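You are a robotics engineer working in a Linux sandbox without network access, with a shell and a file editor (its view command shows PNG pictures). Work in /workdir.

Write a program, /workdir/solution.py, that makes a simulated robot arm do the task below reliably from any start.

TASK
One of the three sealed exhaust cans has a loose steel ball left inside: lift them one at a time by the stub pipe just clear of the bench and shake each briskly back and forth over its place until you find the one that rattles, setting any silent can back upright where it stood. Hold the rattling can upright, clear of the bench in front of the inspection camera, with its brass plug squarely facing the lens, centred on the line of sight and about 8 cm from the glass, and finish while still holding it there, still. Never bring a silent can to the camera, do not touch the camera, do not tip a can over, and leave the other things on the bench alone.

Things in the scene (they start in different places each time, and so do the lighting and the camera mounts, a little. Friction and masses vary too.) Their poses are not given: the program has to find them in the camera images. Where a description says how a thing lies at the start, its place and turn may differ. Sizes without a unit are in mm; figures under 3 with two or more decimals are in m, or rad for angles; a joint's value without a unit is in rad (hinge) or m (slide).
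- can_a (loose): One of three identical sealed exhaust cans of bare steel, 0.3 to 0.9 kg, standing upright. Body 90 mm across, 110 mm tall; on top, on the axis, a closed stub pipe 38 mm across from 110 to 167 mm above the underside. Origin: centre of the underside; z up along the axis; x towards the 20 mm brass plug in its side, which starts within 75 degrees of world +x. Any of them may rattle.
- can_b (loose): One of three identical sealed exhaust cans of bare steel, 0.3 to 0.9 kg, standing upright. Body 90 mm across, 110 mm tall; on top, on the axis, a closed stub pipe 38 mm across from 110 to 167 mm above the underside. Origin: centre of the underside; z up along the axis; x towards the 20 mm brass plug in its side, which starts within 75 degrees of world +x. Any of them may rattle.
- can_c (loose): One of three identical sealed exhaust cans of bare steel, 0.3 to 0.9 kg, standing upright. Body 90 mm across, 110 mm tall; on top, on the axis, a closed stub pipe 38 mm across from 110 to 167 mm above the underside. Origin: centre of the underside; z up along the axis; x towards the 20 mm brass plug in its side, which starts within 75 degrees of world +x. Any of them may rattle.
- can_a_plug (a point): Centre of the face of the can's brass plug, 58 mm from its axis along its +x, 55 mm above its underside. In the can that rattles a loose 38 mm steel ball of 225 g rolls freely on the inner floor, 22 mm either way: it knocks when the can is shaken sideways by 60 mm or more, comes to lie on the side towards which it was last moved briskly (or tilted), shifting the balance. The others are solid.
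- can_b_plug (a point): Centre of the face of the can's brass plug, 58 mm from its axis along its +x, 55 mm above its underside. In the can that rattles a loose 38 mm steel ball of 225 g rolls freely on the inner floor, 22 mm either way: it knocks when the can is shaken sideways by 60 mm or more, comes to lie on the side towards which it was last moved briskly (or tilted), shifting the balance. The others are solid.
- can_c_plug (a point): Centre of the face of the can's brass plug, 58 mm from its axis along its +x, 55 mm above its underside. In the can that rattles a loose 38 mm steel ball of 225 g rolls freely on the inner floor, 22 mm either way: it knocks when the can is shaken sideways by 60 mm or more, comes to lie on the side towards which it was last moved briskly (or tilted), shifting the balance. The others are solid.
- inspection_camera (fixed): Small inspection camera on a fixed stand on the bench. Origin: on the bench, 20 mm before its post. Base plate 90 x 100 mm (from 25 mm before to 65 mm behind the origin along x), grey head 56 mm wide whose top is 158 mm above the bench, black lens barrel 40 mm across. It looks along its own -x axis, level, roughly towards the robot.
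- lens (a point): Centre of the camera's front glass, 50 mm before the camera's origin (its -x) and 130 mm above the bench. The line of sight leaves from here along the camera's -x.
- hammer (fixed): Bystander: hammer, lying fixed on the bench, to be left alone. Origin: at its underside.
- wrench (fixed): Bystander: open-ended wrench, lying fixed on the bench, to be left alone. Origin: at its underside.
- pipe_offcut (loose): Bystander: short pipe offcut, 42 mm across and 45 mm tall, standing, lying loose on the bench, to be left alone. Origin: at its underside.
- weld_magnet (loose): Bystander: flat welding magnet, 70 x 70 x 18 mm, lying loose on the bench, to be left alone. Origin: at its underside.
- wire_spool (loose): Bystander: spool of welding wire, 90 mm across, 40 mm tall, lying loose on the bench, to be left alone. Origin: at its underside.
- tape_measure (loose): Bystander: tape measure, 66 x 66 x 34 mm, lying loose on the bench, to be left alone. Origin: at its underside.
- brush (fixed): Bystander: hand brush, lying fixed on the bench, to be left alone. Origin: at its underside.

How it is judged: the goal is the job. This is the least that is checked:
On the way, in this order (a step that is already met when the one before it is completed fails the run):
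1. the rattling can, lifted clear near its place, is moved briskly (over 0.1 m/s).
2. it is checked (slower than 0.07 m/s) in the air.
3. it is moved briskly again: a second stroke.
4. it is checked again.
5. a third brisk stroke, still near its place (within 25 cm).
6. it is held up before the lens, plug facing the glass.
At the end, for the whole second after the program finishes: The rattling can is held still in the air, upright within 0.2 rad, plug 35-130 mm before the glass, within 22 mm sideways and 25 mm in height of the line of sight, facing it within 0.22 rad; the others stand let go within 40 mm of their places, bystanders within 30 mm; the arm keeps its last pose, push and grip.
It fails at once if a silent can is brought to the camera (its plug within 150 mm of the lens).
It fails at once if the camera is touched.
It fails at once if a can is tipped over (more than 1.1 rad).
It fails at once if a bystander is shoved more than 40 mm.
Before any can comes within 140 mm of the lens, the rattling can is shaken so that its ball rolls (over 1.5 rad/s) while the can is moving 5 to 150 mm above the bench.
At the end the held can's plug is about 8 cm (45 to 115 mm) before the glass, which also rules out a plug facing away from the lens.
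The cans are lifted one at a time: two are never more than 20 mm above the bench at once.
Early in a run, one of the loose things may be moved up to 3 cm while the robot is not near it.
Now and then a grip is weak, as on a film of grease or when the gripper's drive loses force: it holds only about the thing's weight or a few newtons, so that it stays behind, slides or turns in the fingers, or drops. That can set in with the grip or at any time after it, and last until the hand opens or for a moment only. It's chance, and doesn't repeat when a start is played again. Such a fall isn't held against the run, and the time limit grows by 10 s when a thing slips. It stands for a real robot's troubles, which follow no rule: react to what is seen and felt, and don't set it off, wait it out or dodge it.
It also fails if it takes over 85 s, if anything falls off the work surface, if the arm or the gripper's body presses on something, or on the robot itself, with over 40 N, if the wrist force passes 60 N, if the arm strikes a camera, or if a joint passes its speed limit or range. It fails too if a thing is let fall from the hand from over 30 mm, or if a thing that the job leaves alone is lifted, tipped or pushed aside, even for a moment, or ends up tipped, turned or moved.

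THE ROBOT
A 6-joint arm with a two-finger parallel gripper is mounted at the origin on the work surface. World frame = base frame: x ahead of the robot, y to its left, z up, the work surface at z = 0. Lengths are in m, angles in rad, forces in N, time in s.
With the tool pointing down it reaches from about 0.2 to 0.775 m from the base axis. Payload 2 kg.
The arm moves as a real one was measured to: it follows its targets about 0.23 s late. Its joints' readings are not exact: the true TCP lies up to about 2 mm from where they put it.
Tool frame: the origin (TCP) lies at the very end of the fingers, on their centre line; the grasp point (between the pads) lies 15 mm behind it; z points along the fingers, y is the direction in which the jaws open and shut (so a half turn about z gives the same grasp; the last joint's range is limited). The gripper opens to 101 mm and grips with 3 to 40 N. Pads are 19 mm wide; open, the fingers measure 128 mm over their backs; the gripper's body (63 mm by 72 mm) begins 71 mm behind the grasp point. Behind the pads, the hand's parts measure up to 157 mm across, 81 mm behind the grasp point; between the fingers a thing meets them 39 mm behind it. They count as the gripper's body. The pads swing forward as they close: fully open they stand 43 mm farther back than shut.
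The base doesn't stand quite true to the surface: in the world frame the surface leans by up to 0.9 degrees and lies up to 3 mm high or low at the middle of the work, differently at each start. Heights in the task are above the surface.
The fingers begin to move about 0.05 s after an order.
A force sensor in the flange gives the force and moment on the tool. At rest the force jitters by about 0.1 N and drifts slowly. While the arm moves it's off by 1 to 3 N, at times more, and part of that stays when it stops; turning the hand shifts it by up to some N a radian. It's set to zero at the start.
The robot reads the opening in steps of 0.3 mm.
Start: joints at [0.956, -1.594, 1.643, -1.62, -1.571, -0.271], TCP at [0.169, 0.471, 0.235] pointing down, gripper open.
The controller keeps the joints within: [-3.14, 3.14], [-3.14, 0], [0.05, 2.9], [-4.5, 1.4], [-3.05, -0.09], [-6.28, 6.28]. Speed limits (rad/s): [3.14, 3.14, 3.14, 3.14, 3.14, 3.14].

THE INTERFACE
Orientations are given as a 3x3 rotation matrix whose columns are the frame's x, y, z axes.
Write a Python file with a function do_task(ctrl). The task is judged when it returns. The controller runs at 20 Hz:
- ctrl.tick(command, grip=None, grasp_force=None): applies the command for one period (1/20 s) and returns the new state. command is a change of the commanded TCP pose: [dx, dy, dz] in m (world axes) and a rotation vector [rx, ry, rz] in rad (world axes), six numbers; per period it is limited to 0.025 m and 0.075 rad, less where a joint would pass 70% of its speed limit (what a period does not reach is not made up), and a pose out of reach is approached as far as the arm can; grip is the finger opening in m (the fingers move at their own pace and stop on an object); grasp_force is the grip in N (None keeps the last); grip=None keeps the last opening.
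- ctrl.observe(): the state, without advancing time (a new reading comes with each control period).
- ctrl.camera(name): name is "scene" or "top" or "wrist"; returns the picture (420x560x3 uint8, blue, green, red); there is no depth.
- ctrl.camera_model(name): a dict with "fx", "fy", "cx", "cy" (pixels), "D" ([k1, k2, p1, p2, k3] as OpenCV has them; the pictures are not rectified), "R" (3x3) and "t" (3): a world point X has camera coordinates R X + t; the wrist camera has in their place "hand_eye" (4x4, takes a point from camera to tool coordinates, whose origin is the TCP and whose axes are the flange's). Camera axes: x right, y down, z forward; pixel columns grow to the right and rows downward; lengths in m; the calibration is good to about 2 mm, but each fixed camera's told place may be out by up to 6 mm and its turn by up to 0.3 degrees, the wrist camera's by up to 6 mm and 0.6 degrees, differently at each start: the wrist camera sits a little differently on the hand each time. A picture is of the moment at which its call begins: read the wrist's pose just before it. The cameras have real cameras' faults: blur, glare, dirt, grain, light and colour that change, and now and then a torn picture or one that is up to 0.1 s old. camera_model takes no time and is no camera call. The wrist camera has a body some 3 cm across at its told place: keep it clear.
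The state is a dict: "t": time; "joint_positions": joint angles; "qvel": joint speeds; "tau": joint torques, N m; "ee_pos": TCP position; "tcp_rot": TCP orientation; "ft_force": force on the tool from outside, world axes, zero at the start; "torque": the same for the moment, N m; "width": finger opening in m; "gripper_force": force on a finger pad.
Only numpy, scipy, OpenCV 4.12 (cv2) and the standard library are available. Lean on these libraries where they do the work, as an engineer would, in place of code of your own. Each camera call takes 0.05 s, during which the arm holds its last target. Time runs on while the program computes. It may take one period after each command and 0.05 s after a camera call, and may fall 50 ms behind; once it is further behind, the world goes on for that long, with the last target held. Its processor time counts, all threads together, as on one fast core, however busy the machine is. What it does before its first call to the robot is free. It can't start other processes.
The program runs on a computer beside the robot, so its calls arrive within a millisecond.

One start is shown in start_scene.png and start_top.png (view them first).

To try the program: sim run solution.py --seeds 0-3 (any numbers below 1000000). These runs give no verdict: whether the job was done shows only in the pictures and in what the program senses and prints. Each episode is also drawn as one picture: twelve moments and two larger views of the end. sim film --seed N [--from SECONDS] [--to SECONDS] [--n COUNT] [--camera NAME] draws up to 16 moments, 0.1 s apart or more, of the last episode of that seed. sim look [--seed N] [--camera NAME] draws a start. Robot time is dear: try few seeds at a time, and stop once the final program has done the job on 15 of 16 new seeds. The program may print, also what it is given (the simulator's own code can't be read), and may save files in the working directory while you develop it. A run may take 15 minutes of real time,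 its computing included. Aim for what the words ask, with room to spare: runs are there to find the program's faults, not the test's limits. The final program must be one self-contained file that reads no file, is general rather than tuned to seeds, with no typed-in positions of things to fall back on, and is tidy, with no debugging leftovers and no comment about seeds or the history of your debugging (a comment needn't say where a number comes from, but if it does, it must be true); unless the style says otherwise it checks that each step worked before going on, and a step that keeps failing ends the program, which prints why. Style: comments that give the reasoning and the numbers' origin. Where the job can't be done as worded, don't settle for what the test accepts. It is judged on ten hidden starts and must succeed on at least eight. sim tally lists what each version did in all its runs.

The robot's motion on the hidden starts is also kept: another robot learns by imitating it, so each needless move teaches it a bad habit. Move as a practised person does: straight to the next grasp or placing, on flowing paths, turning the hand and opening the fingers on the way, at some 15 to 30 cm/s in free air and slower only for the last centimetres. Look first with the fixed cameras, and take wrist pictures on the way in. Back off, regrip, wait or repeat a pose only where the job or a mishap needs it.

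View /workdir/start_scene.png

View /workdir/start_top.png

```bash
cd /workdir; ls -la; sim --help; sim run --help; sim look --help; sim film --help; nproc; python3 -c "import cv2,scipy,numpy;print(cv2.__version__,scipy.__version__,numpy.__version__)"; python3 -c "import matplotlib"
```

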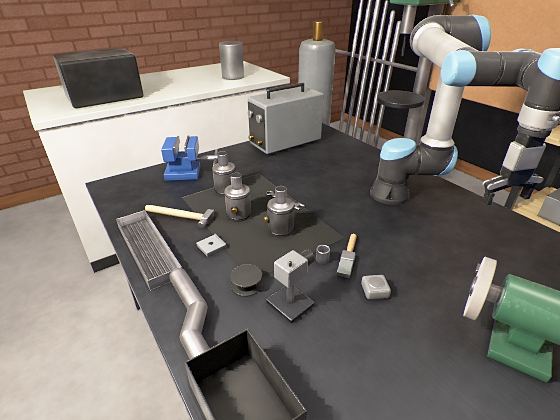

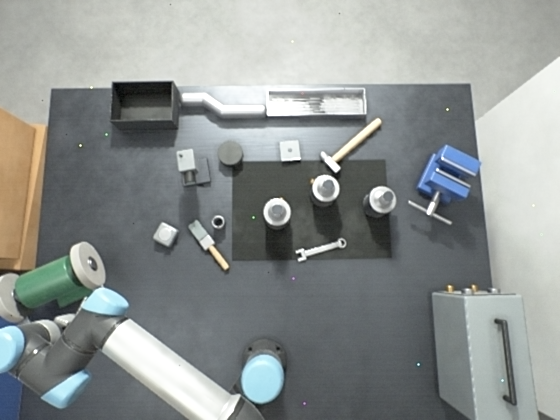

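```text
total 620
drwxr-xr-x  3 agent agent   4096 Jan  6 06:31 .
drwxr-xr-x 23 root  root    4096 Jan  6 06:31 ..
drwxr-xr-x  2 agent agent   4096 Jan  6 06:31 pics
-rw-r--r--  1 agent agent 341329 Jan  1  1970 start_scene.png
-rw-r--r--  1 agent agent 276570 Jan  1  1970 start_top.png
usage: sim [-h] {run,look,film,tally} ...

positional arguments:
  {run,look,film,tally}

options:
  -h, --help            show this help message and exit
usage: sim run [-h] [--seeds SEEDS] [--film] program

positional arguments:
  program

options:
  -h, --help     show this help message and exit
  --seeds SEEDS
  --film
usage: sim look [-h] [--seed SEED] [--camera CAMERA]

options:
  -h, --help       show this help message and exit
  --seed SEED
  --camera CAMERA
usage: sim film [-h] [--seed SEED] [--from START] [--to STOP] [--n N]
                [--camera CAMERA]

options:
  -h, --help       show this help message and exit
  --seed SEED
  --from START
  --to STOP
  --n N
  --camera CAMERA
4
4.12.0 1.16.1 2.3.5
Traceback (most recent call last):
  File "<string>", line 1, in <module>
    import matplotlib
ModuleNotFoundError: No module named 'matplotlib'
```

```bash
cd /workdir; for s in 1 2 3; do sim look --seed $s; done; sim look --seed 1 --camera wrist;  ls pics
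python3 -c "
import cv2
a=cv2.imread('start_scene.png')[130:330,150:410];b=cv2.imread('start_top.png')[100:300,150:410]
cv2.imwrite('pics/z.png',cv2.resize(cv2.vconcat([a,b]),None,fx=4,fy=4,interpolation=cv2.INTER_CUBIC))"
```

View /workdir/pics/z.png

```text
picture: /workdir/pics/look_1.png
picture: /workdir/pics/look_2.png
picture: /workdir/pics/look_3.png
picture: /workdir/pics/look_4.png
look_1.png
look_2.png
look_3.png
look_4.png
```

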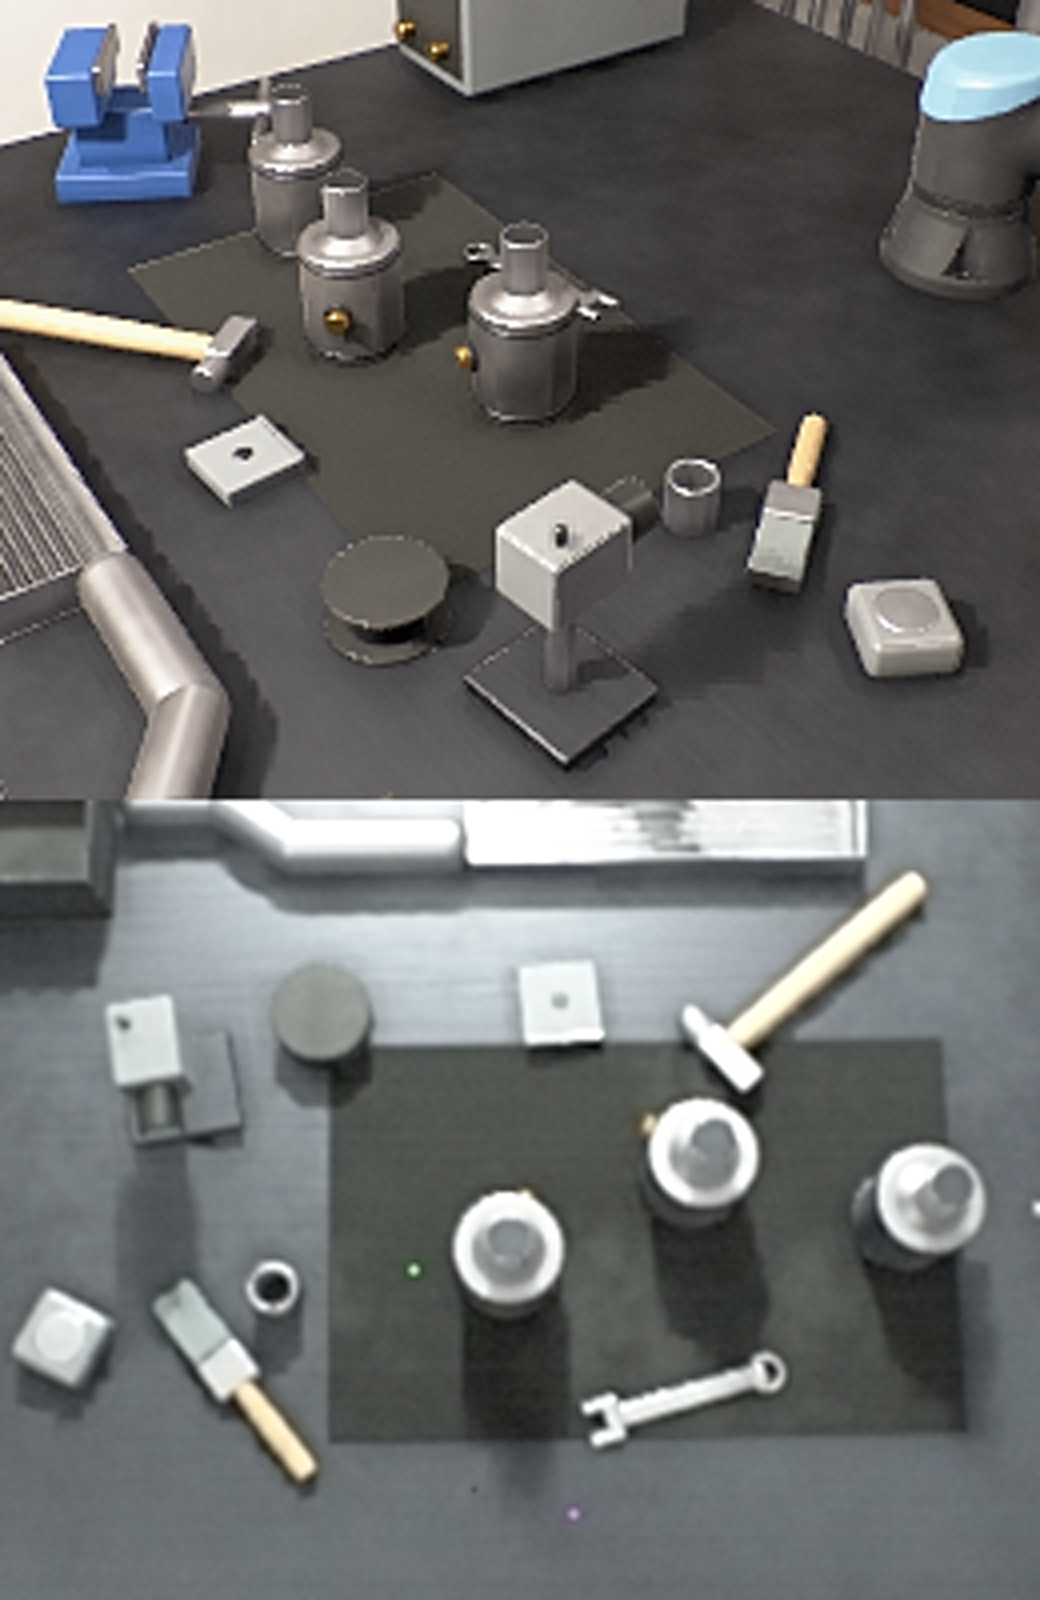

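View /workdir/pics/look_1.png

View /workdir/pics/look_2.png

View /workdir/pics/look_4.png

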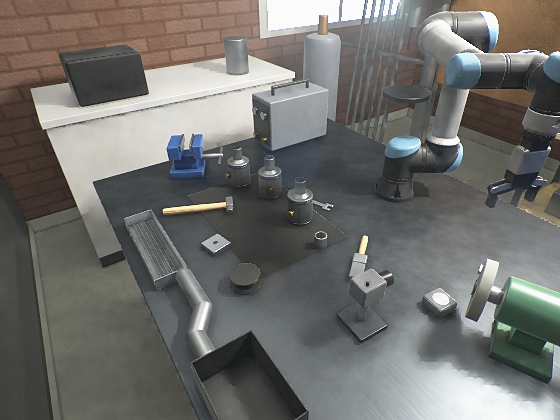

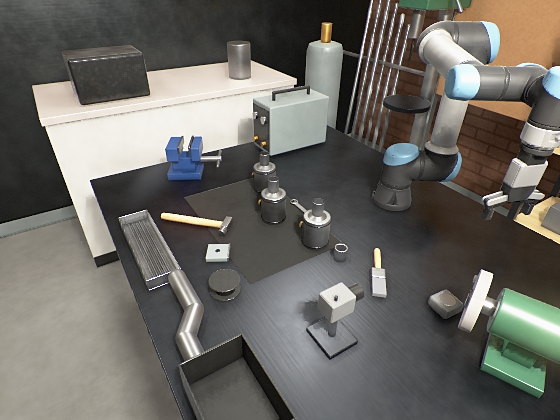

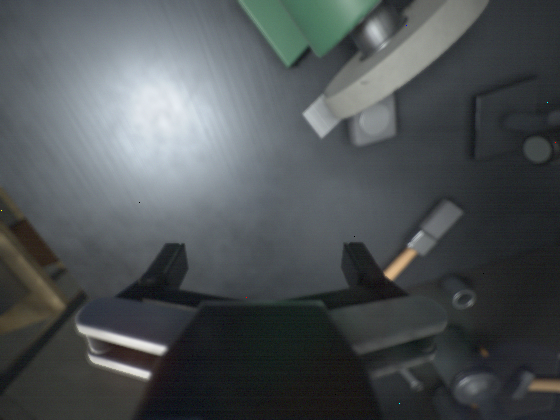

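```bash
cd /workdir; mkdir -p dev data; cat > dev/cap.py <<'E'
import pickle, os, time, numpy as np
def do_task(ctrl):
    d={'state':ctrl.observe()}
    for n in ('scene','top','wrist'):
        d[n+'_m']=ctrl.camera_model(n)
        d[n]=[ctrl.camera(n) for _ in range(3 if n!='wrist' else 1)]
    k=len([f for f in os.listdir('/workdir/data') if f.startswith('still')])
    fn='/workdir/data/still_%d.pkl'%time.time_ns()
    pickle.dump(d,open(fn,'wb'))
    print(fn)
    if k==0: print(d['state'],[d[n+'_m'] for n in ('scene','top','wrist')], os.getcwd())
E
time sim run dev/cap.py --seeds 0-3; ls data
```

```text
seed 0: ran (1.65 s)
  peaks (forces smoothed over 0.04 s; joint_speed as a share of its limit): {'wrist_N': 0.02, 'joint_speed': 0.0}
  printed:
    /workdir/data/still_1799217123024230740.pkl
seed 1: ran (1.65 s)
  peaks (forces smoothed over 0.04 s; joint_speed as a share of its limit): {'wrist_N': 0.03, 'joint_speed': 0.0}
  printed:
    /workdir/data/still_1799217122724265045.pkl
seed 2: ran (1.65 s)
  peaks (forces smoothed over 0.04 s; joint_speed as a share of its limit): {'wrist_N': 0.02, 'joint_speed': 0.0}
  printed:
    /workdir/data/still_1799217122626201855.pkl
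seed 3: ran (1.65 s)
  peaks (forces smoothed over 0.04 s; joint_speed as a share of its limit): {'wrist_N': 0.03, 'joint_speed': 0.0}
  printed:
    /workdir/data/still_1799217122321667097.pkl
    {'t': 0.0, 'joint_positions': array([ 0.955704, -1.5939  ,  1.6434  , -1.6203  , -1.5708  , -0.271296]), 'qvel': array([-0.0018412 ,  0.0018262 ,  0.00043784,  0.00187841, -0.00130736,
           -0.00176627]), 'tau': array([ 3.94280015e-01, -2.19846634e+01, -2.24726867e+01, -2.36951859e+00,
            2.21325718e-02, -1.84458618e-03]), 'ee_pos': array([0.16851941, 0.47073831, 0.23499387]), 'tcp_rot': array([[ 3.37063685e-01,  9.41481849e-01,  5.11954469e-06],
           [ 9.41481849e-01, -3.37063685e-01,  8.80416738e-07],
           [ 2.55450898e-06,  4.52320189e-06, -1.00000000e+00]]), 'ft_force': array([0., 0., 0.]), 'torque': array([-0.00481257,  0.00075378,  0.00366874]), 'gripper_force': 0.0, 'width': 0.100794} [{'fx': 361.2816666666667, 'fy': 361.2816666666667, 'cx': 279.5, 'cy': 209.5, 'D': array([-0.,  0.,  0.,  0.,  0.]), 'R': array([[-0.84161913,  0.53989458, -0.01382311],
           [ 0.31112926,  0.4637677 , -0.82952884],
           [-0.44144741, -0.70244812, -0.55829277]]), 't': array([ 0.46021853, -0.0321555 ,  1.45486863])}, {'fx': 383.55333333333334, 'fy': 383.55333333333334, 'cx': 279.5, 'cy': 209.5, 'D': array([-0.05,  0.06,  0.  ,  0.  ,  0.  ]), 'R': array([[ 0.01488624, -0.99986172, -0.00741266],
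           [-0.98779884, -0.01355645, -0.15514404],
           [ 0.15502209,  0.00963173, -0.98786405]]), 't': array([-0.06002913,  0.48526779,  1.28205831])}, {'fx': 234.325, 'fy': 251.05499999999998, 'cx': 269.49, 'cy': 201.13500000000002, 'D': array([0., 0., 0., 0., 0.]), 'hand_eye': array([[ 1.78158375e-04, -9.23253962e-01, -3.84190175e-01,
             8.65705427e-02],
           [ 9.99999694e-01, -1.28211633e-04,  7.71831865e-04,
            -2.14290054e-04],
           [-7.61854477e-04, -3.84190195e-01,  9.23253656e-01,
            -1.72771121e-01],
           [ 0.00000000e+00,  0.00000000e+00,  0.00000000e+00,
             1.00000000e+00]])}] /workdir
4 run
still_1799217122321667097.pkl
still_1799217122626201855.pkl
still_1799217122724265045.pkl
still_1799217123024230740.pkl

real	0m4.546s
user	0m0.021s
sys	0m0.004s
```

```bash
cd /workdir; for s in $(seq 0 3); do :; done; rm data/*; cat > dev/cap.py <<'E'
import pickle, os, time, numpy as np
def do_task(ctrl):
    d={'state':ctrl.observe()}
    for n in ('scene','top','wrist'):
        d[n+'_m']=ctrl.camera_model(n)
        d[n]=[ctrl.camera(n) for _ in range(3 if n!='wrist' else 1)]
    fn='/workdir/data/tmp_%d.pkl'%time.time_ns()
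    pickle.dump(d,open(fn,'wb'))
    print(fn)
E
cat > dev/ren.py <<'E'
import sys,re,os
seed=None
for l in sys.stdin:
    m=re.match(r'seed (\d+)',l)
    if m: seed=int(m.group(1))
    m=re.search(r'(/workdir/data/tmp_\d+.pkl)',l)
    if m: os.rename(m.group(1),'/workdir/data/%s_%d.pkl'%(sys.argv[1],seed))
    elif len(sys.argv)>2: print(l,end='')
E
sim run dev/cap.py --seeds 0-23 | python3 dev/ren.py still; ls data pics
cat > dev/mont.py <<'E'
import pickle,cv2,numpy as np
for n,sl in (('scene',np.s_[120:370,150:450]),('top',np.s_[80:330,120:420])):
  for part in (0,1):
    ims=[]
    for s in range(12*part,12*part+12):
        d=pickle.load(open(f'data/still_{s}.pkl','rb')); im=cv2.resize(d[n][0][sl],None,fx=1.6,fy=1.6,interpolation=cv2.INTER_CUBIC); cv2.putText(im,str(s),(5,20),0,.7,(0,255,255),2); ims.append(im)
    cv2.imwrite(f'pics/m_{n}{part}.png',np.vstack([np.hstack(ims[i:i+4]) for i in range(0,12,4)]))
for s in range(6):
    d=pickle.load(open(f'data/still_{s}.pkl','rb'))
    for n in ('scene','top'):
        m=d[n+'_m']; print(n,-m['R'].T@m['t'],m['fx'],m['D'])
    print(d['wrist_m']['hand_eye'][:3,3])
E
python3 dev/mont.py
```

View /workdir/pics/m_top0.png

View /workdir/pics/m_scene0.png

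View /workdir/pics/m_top1.png

View /workdir/pics/m_scene1.png

```text
data:
still_0.pkl
still_1.pkl
still_10.pkl
still_11.pkl
still_12.pkl
still_13.pkl
still_14.pkl
still_15.pkl
still_16.pkl
still_17.pkl
still_18.pkl
still_19.pkl
still_2.pkl
still_20.pkl
still_21.pkl
still_22.pkl
still_23.pkl
still_3.pkl
still_4.pkl
still_5.pkl
still_6.pkl
still_7.pkl
still_8.pkl
still_9.pkl

pics:
look_1.png
look_2.png
look_3.png
look_4.png
z.png
scene [1.0619802  0.75915956 0.79657528] 361.2816666666667 [-0.  0.  0.  0.  0.]
top [ 0.27577101 -0.05962152  1.33347161] 383.55333333333334 [-0.05  0.06  0.    0.    0.  ]
[ 0.0865698  -0.00021183 -0.17277158]
scene [1.05566098 0.78717556 0.78010413] 361.2816666666667 [-0.  0.  0.  0.  0.]
top [ 0.2911     -0.02673357  1.3152661 ] 383.55333333333334 [-0.05  0.06  0.    0.    0.  ]
[ 0.0865702  -0.00021635 -0.17277105]
scene [1.03221345 0.78383471 0.791318  ] 361.2816666666667 [-0.  0.  0.  0.  0.]
top [ 0.26912479 -0.07014015  1.31255128] 383.55333333333334 [-0.05  0.06  0.    0.    0.  ]
[ 0.08656854 -0.00022065 -0.17277121]
scene [1.03958123 0.78841293 0.79193039] 361.2816666666667 [-0.  0.  0.  0.  0.]
top [ 0.28149321 -0.06579076  1.34134074] 383.55333333333334 [-0.05  0.06  0.    0.    0.  ]
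[ 0.08657054 -0.00021429 -0.17277112]
scene [1.08162897 0.78451208 0.77252808] 361.2816666666667 [-0.  0.  0.  0.  0.]
top [ 0.30327279 -0.05344479  1.34130454] 383.55333333333334 [-0.05  0.06  0.    0.    0.  ]
[ 0.08657033 -0.00021692 -0.17277096]
scene [1.07416339 0.77680609 0.79349497] 361.2816666666667 [-0.  0.  0.  0.  0.]
top [ 0.27899732 -0.06607893  1.34318447] 383.55333333333334 [-0.05  0.06  0.    0.    0.  ]
[ 0.08656852 -0.00021769 -0.17277146]
```

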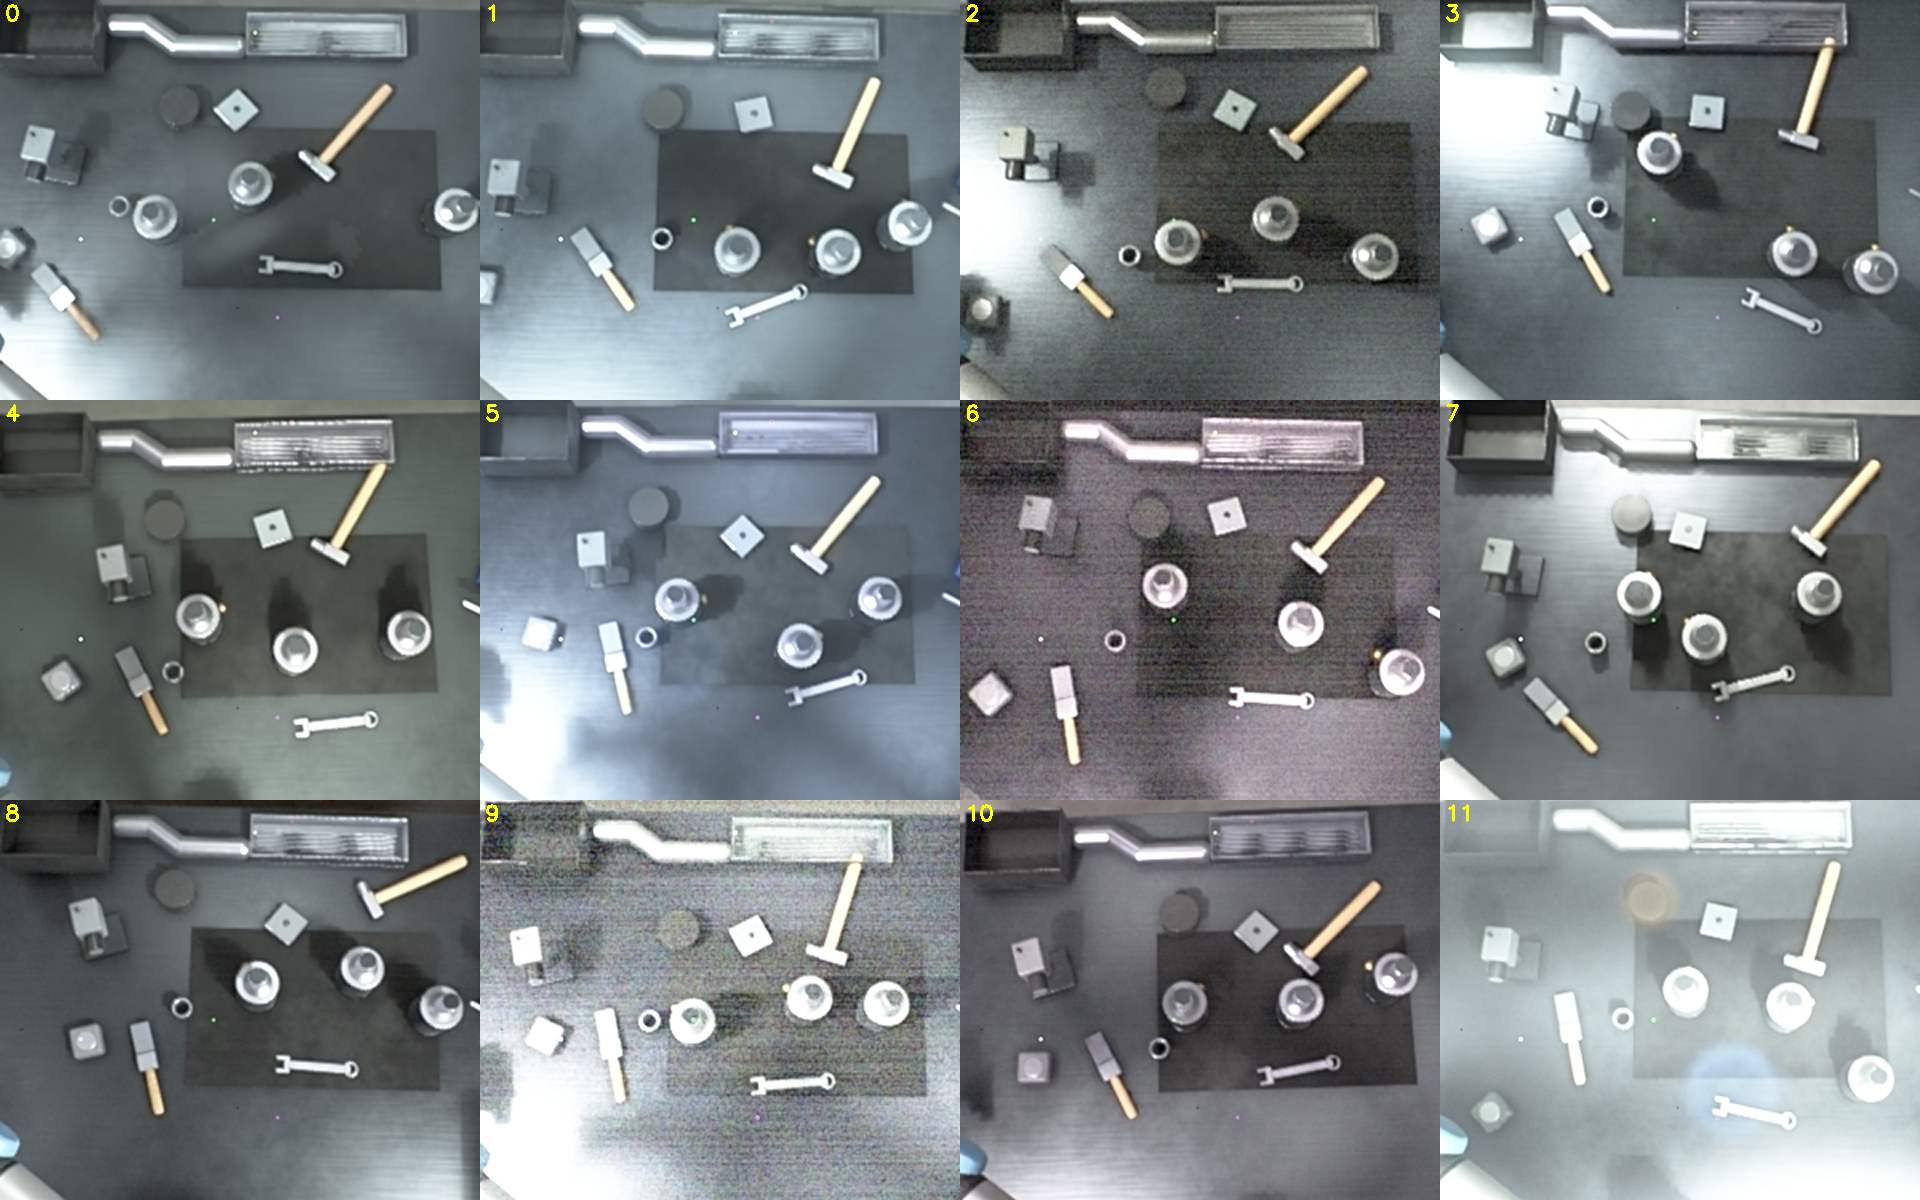

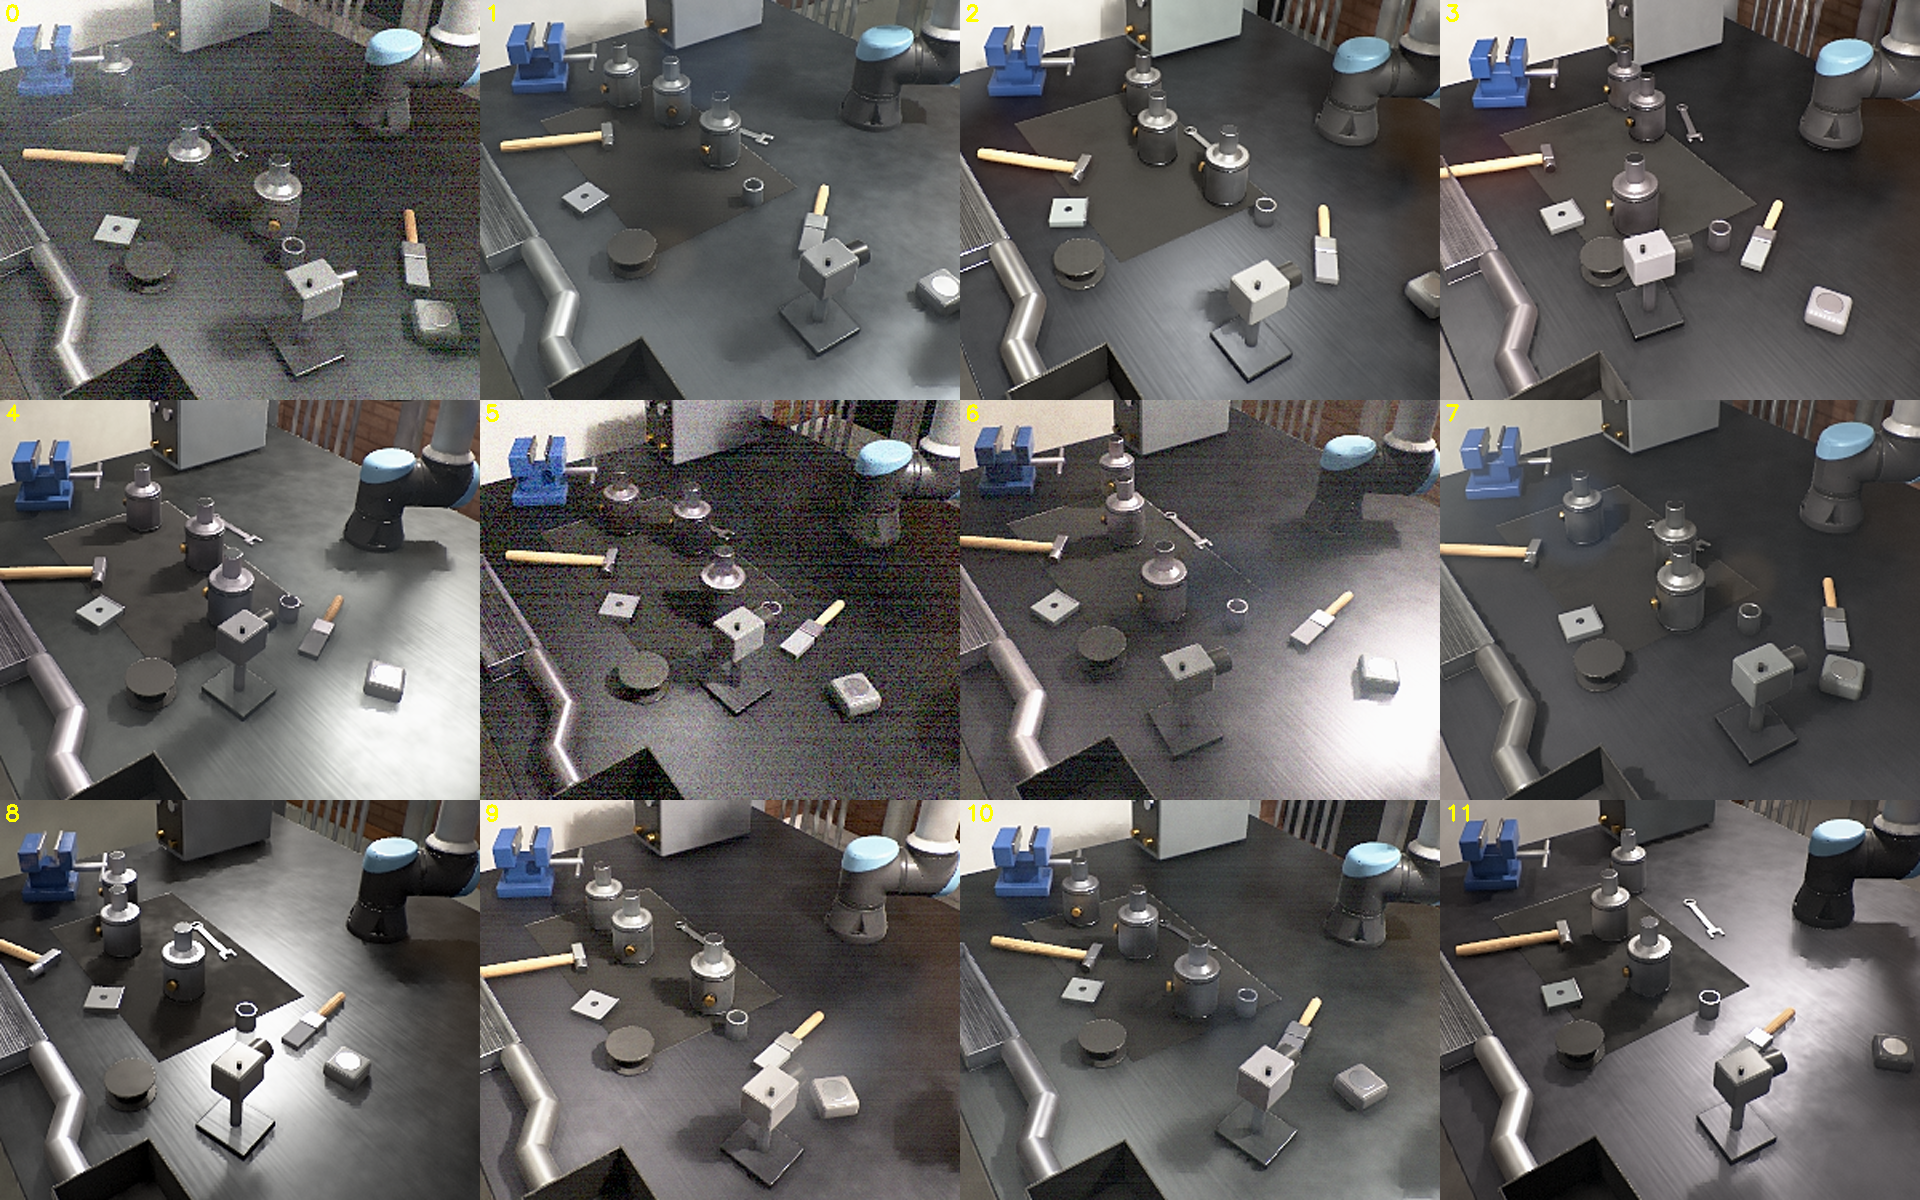

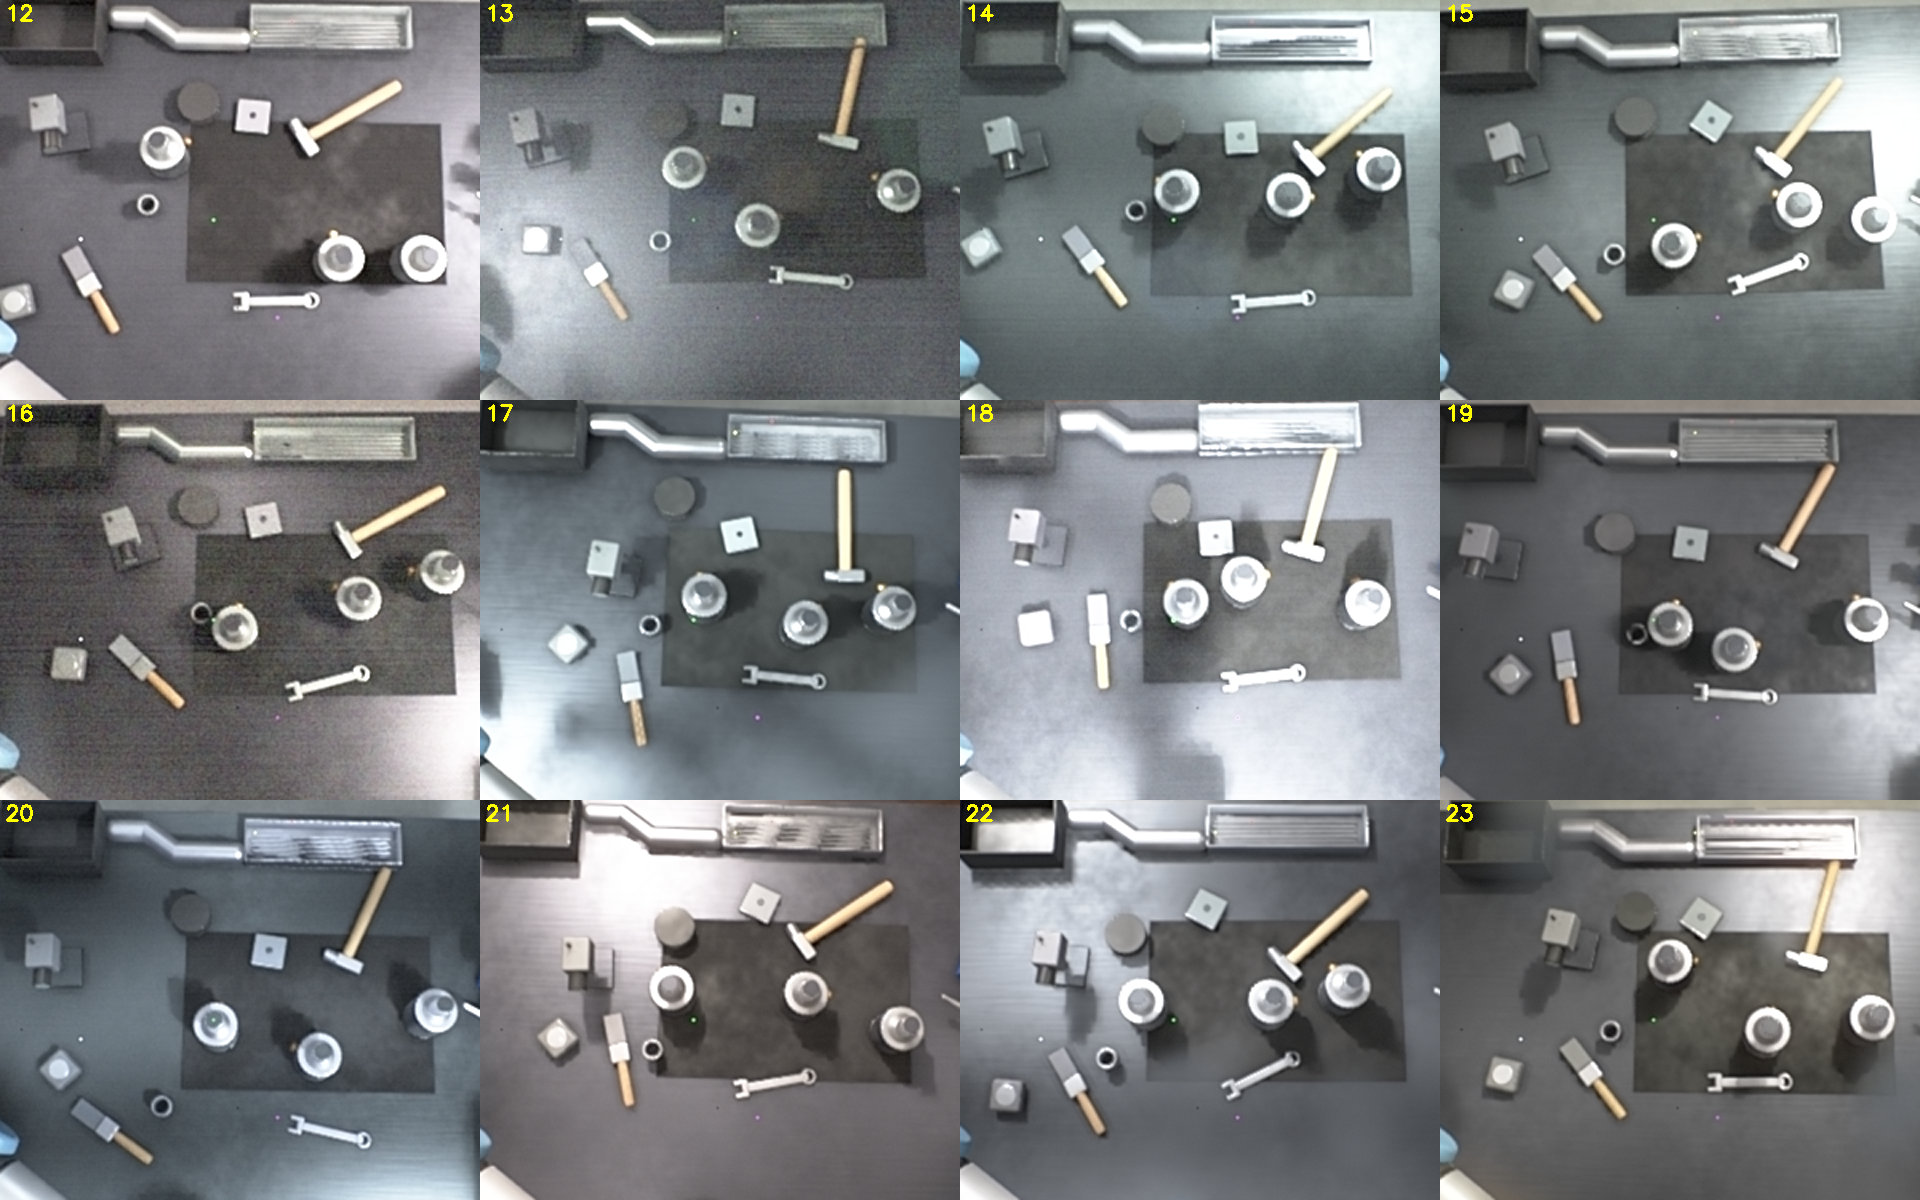

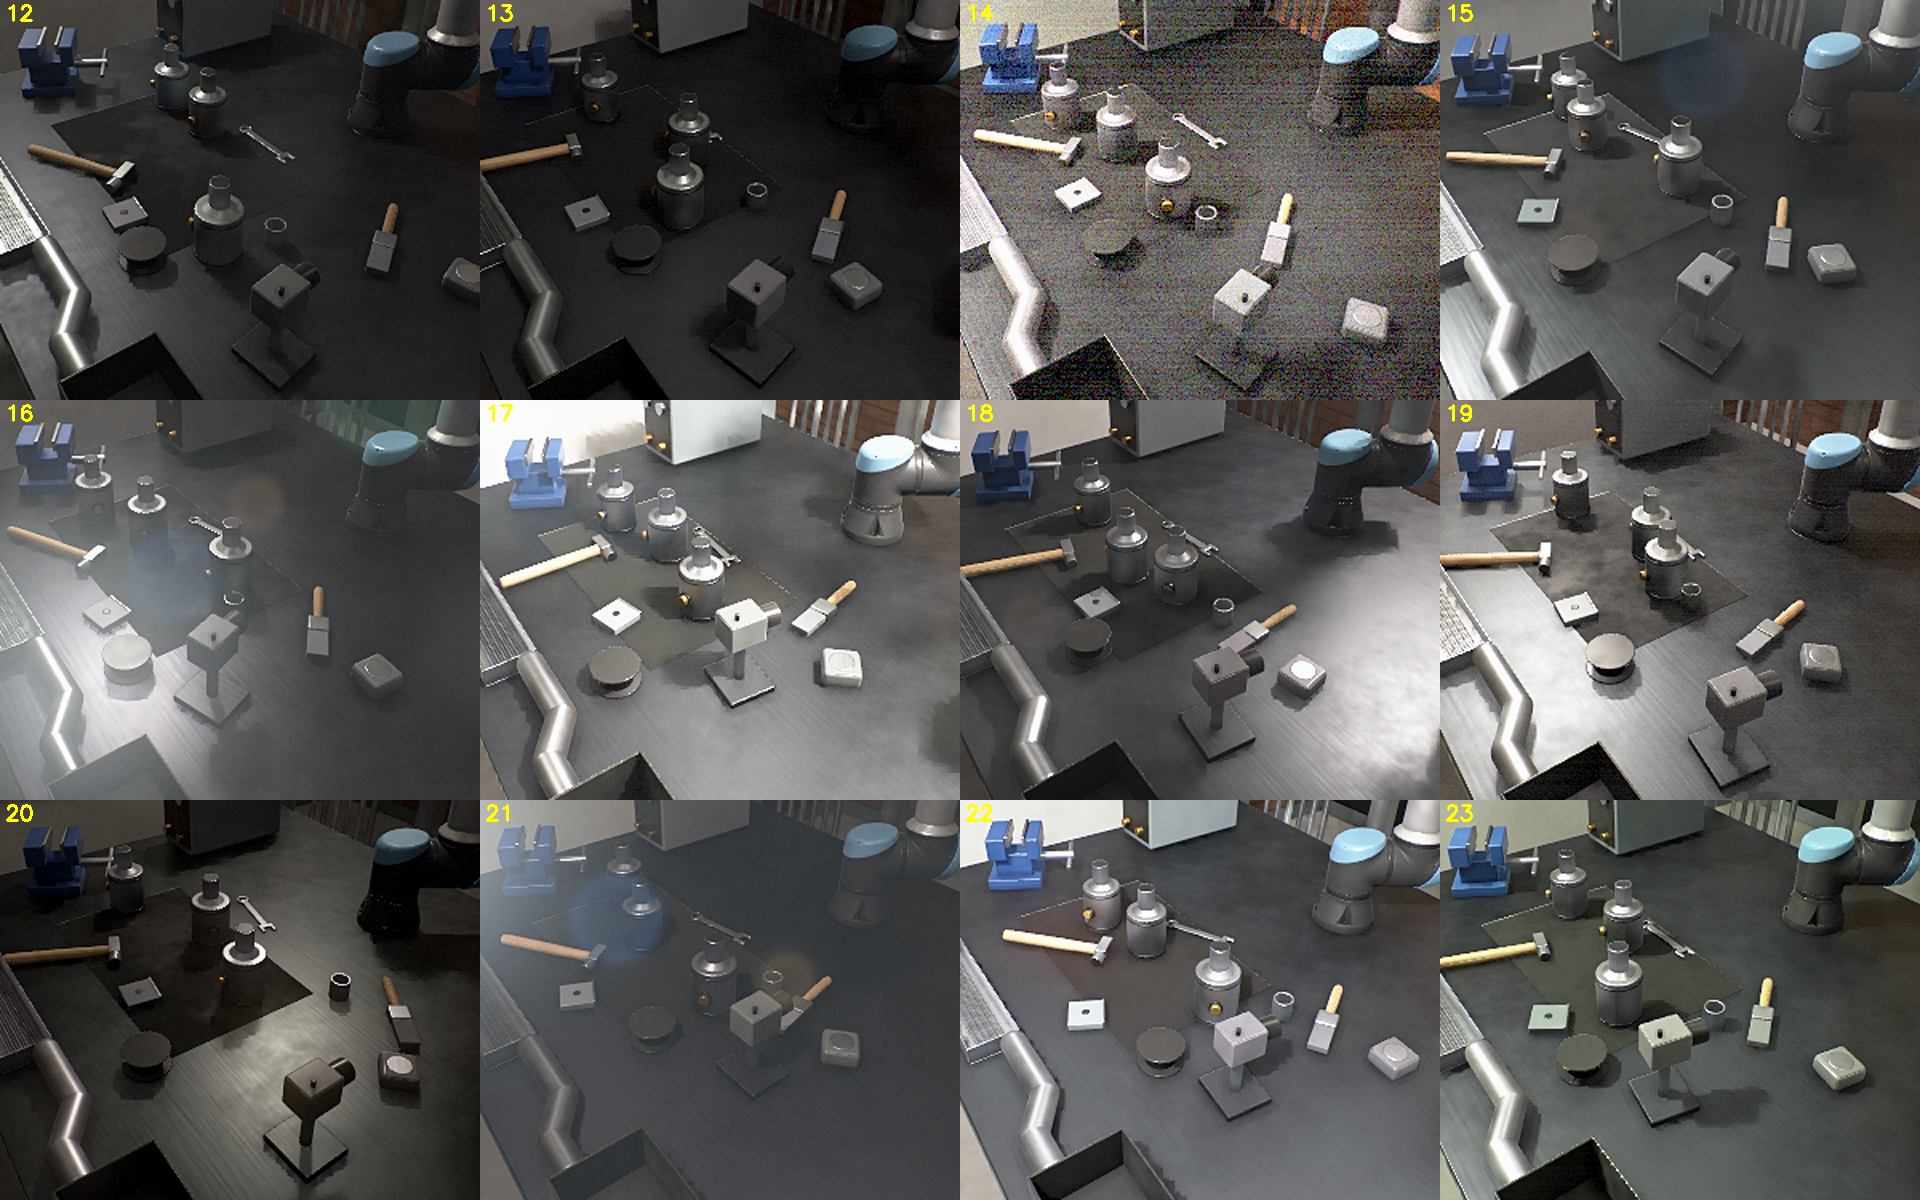

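```bash
cd /workdir; cat > dev/exp1.py <<'E'
import pickle, time, numpy as np, cv2
from scipy.spatial.transform import Rotation as Rot
def proj(m,P):
    q=P@m['R'].T+m['t']; x=q[...,0]/q[...,2]; y=q[...,1]/q[...,2]; r=x*x+y*y; k=1+m['D'][0]*r+m['D'][1]*r*r
    return np.stack([m['fx']*x*k+m['cx'],m['fy']*y*k+m['cy']],-1)
def cans(im,m):
    xs=np.arange(.25,.8,.002); ys=np.arange(-.5,.5,.002)
    X,Y=np.meshgrid(xs,ys,indexing='ij'); uv=proj(m,np.stack([X,Y,X*0+.105],-1)).astype(np.float32)
    g=cv2.remap(cv2.GaussianBlur(im.mean(2).astype(np.float32),(0,0),.8),uv[...,0],uv[...,1],1)
    gx=cv2.Sobel(g,-1,1,0);gy=cv2.Sobel(g,-1,0,1);n=np.hypot(gx,gy)+60;gx/=n;gy/=n
    a,b=np.meshgrid(np.arange(-28,29),np.arange(-28,29));r=np.hypot(a,b)+1e-6;w=np.exp(-(r-22.5)**2/2);w/=w.sum()
    s=-cv2.filter2D(gx,-1,w*a/r)-cv2.filter2D(gy,-1,w*b/r);out=[]
    for k in range(3):
        i,j=np.unravel_index(s.argmax(),s.shape);out.append((xs[i],ys[j]));print(out[-1],s[i,j]);s[np.hypot(X-xs[i],Y-ys[j])<.08]=0
    return sorted(out,key=lambda p:-p[1])
def Ry(a): return np.array([[np.cos(a),np.sin(a),0],[np.sin(a),-np.cos(a),0],[0,0,-1]])
def do_task(c):
    L={'log':[],'pics':[],'m':{n:c.camera_model(n) for n in('top','scene','wrist')}}
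    s=c.observe(); cur=np.r_[s['ee_pos'],np.arctan2(s['tcp_rot'][1,0],s['tcp_rot'][0,0])]
    def pic(n,tag): 
        s=c.observe(); L['pics'].append((n,tag,s,c.camera(n)))
    def step(p,tag,**k):
        nonlocal cur
        d=p-cur; s=c.tick([*d[:3],0,0,d[3]],**k); cur=p.copy(); L['log'].append((tag,cur.copy(),s))
    def go(p,T,tag,**k):
        a=cur.copy();p=np.array(p);n=int(round(T*20))
        for i in range(1,n+1):
            u=.5-.5*np.cos(np.pi*i/n); step(a+(p-a)*u,tag,**k)
    pic('top','s');pic('scene','s');pic('wrist','s')
    for k,(x,y) in enumerate(cans(L['pics'][0][3],L['m']['top'])):
        go([x,y,.23,0],2.2 if k==0 else 1.2,'go',grip=.075);go(cur,.5,'w');pic('wrist','hover%d'%k)
        go([x,y,.18,0],.5,'go');go(cur,.5,'w');pic('wrist','low%d'%k)
        go([x,y,.127,0],.5,'go');go(cur,.5,'w');pic('wrist','at%d'%k)
        go(cur,.9,'close',grip=0.02,grasp_force=40);pic('wrist','closed%d'%k)
        go([x,y,.18,0],.6,'lift');go(cur,.6,'w');pic('wrist','lifted%d'%k);pic('scene','lifted')
        go([x+.035,y,.18,0],.3,'shake%d'%k);go(cur,.8,'shake%d'%k)
        for sg in (-1,1):
            go([x+sg*.035,y,.18,0],.35,'shake%d'%k);go(cur,.8,'shake%d'%k)
        for sg in (-1,1,-1,1):
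            go([x+sg*.035,y,.18,0],.35,'shake%d'%k)
        go(cur,.8,'shake%d'%k);pic('wrist','shaken%d'%k)
        go([x,y,.127,0],.9,'down');go(cur,.4,'w');go(cur,.6,'open',grip=.075);go([x,y,.23,0],.6,'go')
    fn='/workdir/data/tmp_%d.pkl'%time.time_ns();pickle.dump(L,open(fn,'wb'));print(fn)
E
sim run dev/exp1.py --seeds 1 | python3 dev/ren.py exp1 v
cat > dev/plot.py <<'E'
import cv2,numpy as np
def plot(panels,fn,W=1800,H=190):
    out=[]
    for name,t,ys in panels:
        im=np.full((H,W,3),255,np.uint8); ys=np.array(ys,float).reshape(len(t),-1); lo,hi=ys.min(),ys.max()+1e-9
        X=(60+(np.array(t)-t[0])/(t[-1]-t[0])*(W-70))
        for s in np.arange(np.ceil(t[0]),t[-1]):
            x=int(60+(s-t[0])/(t[-1]-t[0])*(W-70)); cv2.line(im,(x,0),(x,H),(225,225,225)); cv2.putText(im,'%d'%s,(x,H-3),0,.35,(0,0,0))
        for k in range(ys.shape[1]):
            P=np.stack([X,H-10-(ys[:,k]-lo)/(hi-lo)*(H-20)],1).astype(np.int32)
            cv2.polylines(im,[P],False,[(0,0,220),(0,150,0),(220,0,0),(0,0,0),(200,0,200),(0,180,180)][k],1,cv2.LINE_AA)
        cv2.putText(im,'%.3f'%hi,(0,14),0,.4,(0,0,0));cv2.putText(im,'%.3f'%lo,(0,H-8),0,.4,(0,0,0));cv2.putText(im,name,(0,H//2),0,.5,(0,0,0));im[-1]=0
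        out.append(im)
    cv2.imwrite(fn,np.vstack(out))
E
cat > dev/v1.py <<'E'
import pickle,sys;from plot import *
L=pickle.load(open(sys.argv[1],'rb'));lg=L['log'];t=[s['t'] for _,_,s in lg];g=lambda k:np.array([s[k] for _,_,s in lg]);cm=np.array([c for _,c,_ in lg])
plot([('x',t,np.c_[cm[:,0],g('ee_pos')[:,0]]),('z',t,np.c_[cm[:,2],g('ee_pos')[:,2]]),('F',t,g('ft_force')),('M',t,g('torque')),('w',t,g('width')),('gf',t,g('gripper_force'))],'pics/p.png')
ims=[p[3] for p in L['pics'] if p[0]=='wrist'][1:13]
cv2.imwrite('pics/w.png',np.vstack([np.hstack(ims[i:i+3]) for i in range(0,12,3)]))
E
python3 dev/v1.py data/exp1_1.pkl
```

View /workdir/pics/p.png

View /workdir/pics/w.png

```text
seed 1: stopped at 18.72 s: the force at the wrist passed 60 N (18.72 s)
  peaks (forces smoothed over 0.04 s; joint_speed as a share of its limit): {'wrist_N': 61.48, 'joint_speed': 0.38}
  printed:
    (np.float64(0.41600000000000015), np.float64(-0.2599999999999998)) 0.7841605
    (np.float64(0.41600000000000015), np.float64(-0.05799999999999961)) 0.7426576
    (np.float64(0.4760000000000002), np.float64(-0.4059999999999999)) 0.72973186
seed 1 drawn, picture: /workdir/pics/film_29_1.png
1 run
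Traceback (most recent call last):
  File "/workdir/dev/v1.py", line 2, in <module>
    L=pickle.load(open(sys.argv[1],'rb'));lg=L['log'];t=[s['t'] for _,_,s in lg];g=lambda k:np.array([s[k] for _,_,s in lg]);cm=np.array([c for _,c,_ in lg])
                  ~~~~^^^^^^^^^^^^^^^^^^
FileNotFoundError: [Errno 2] No such file or directory: 'data/exp1_1.pkl'
```

```text
The path /workdir/pics/p.png does not exist. Please provide a valid path.
```

```text
The path /workdir/pics/w.png does not exist. Please provide a valid path.
```

View /workdir/pics/film_29_1.png

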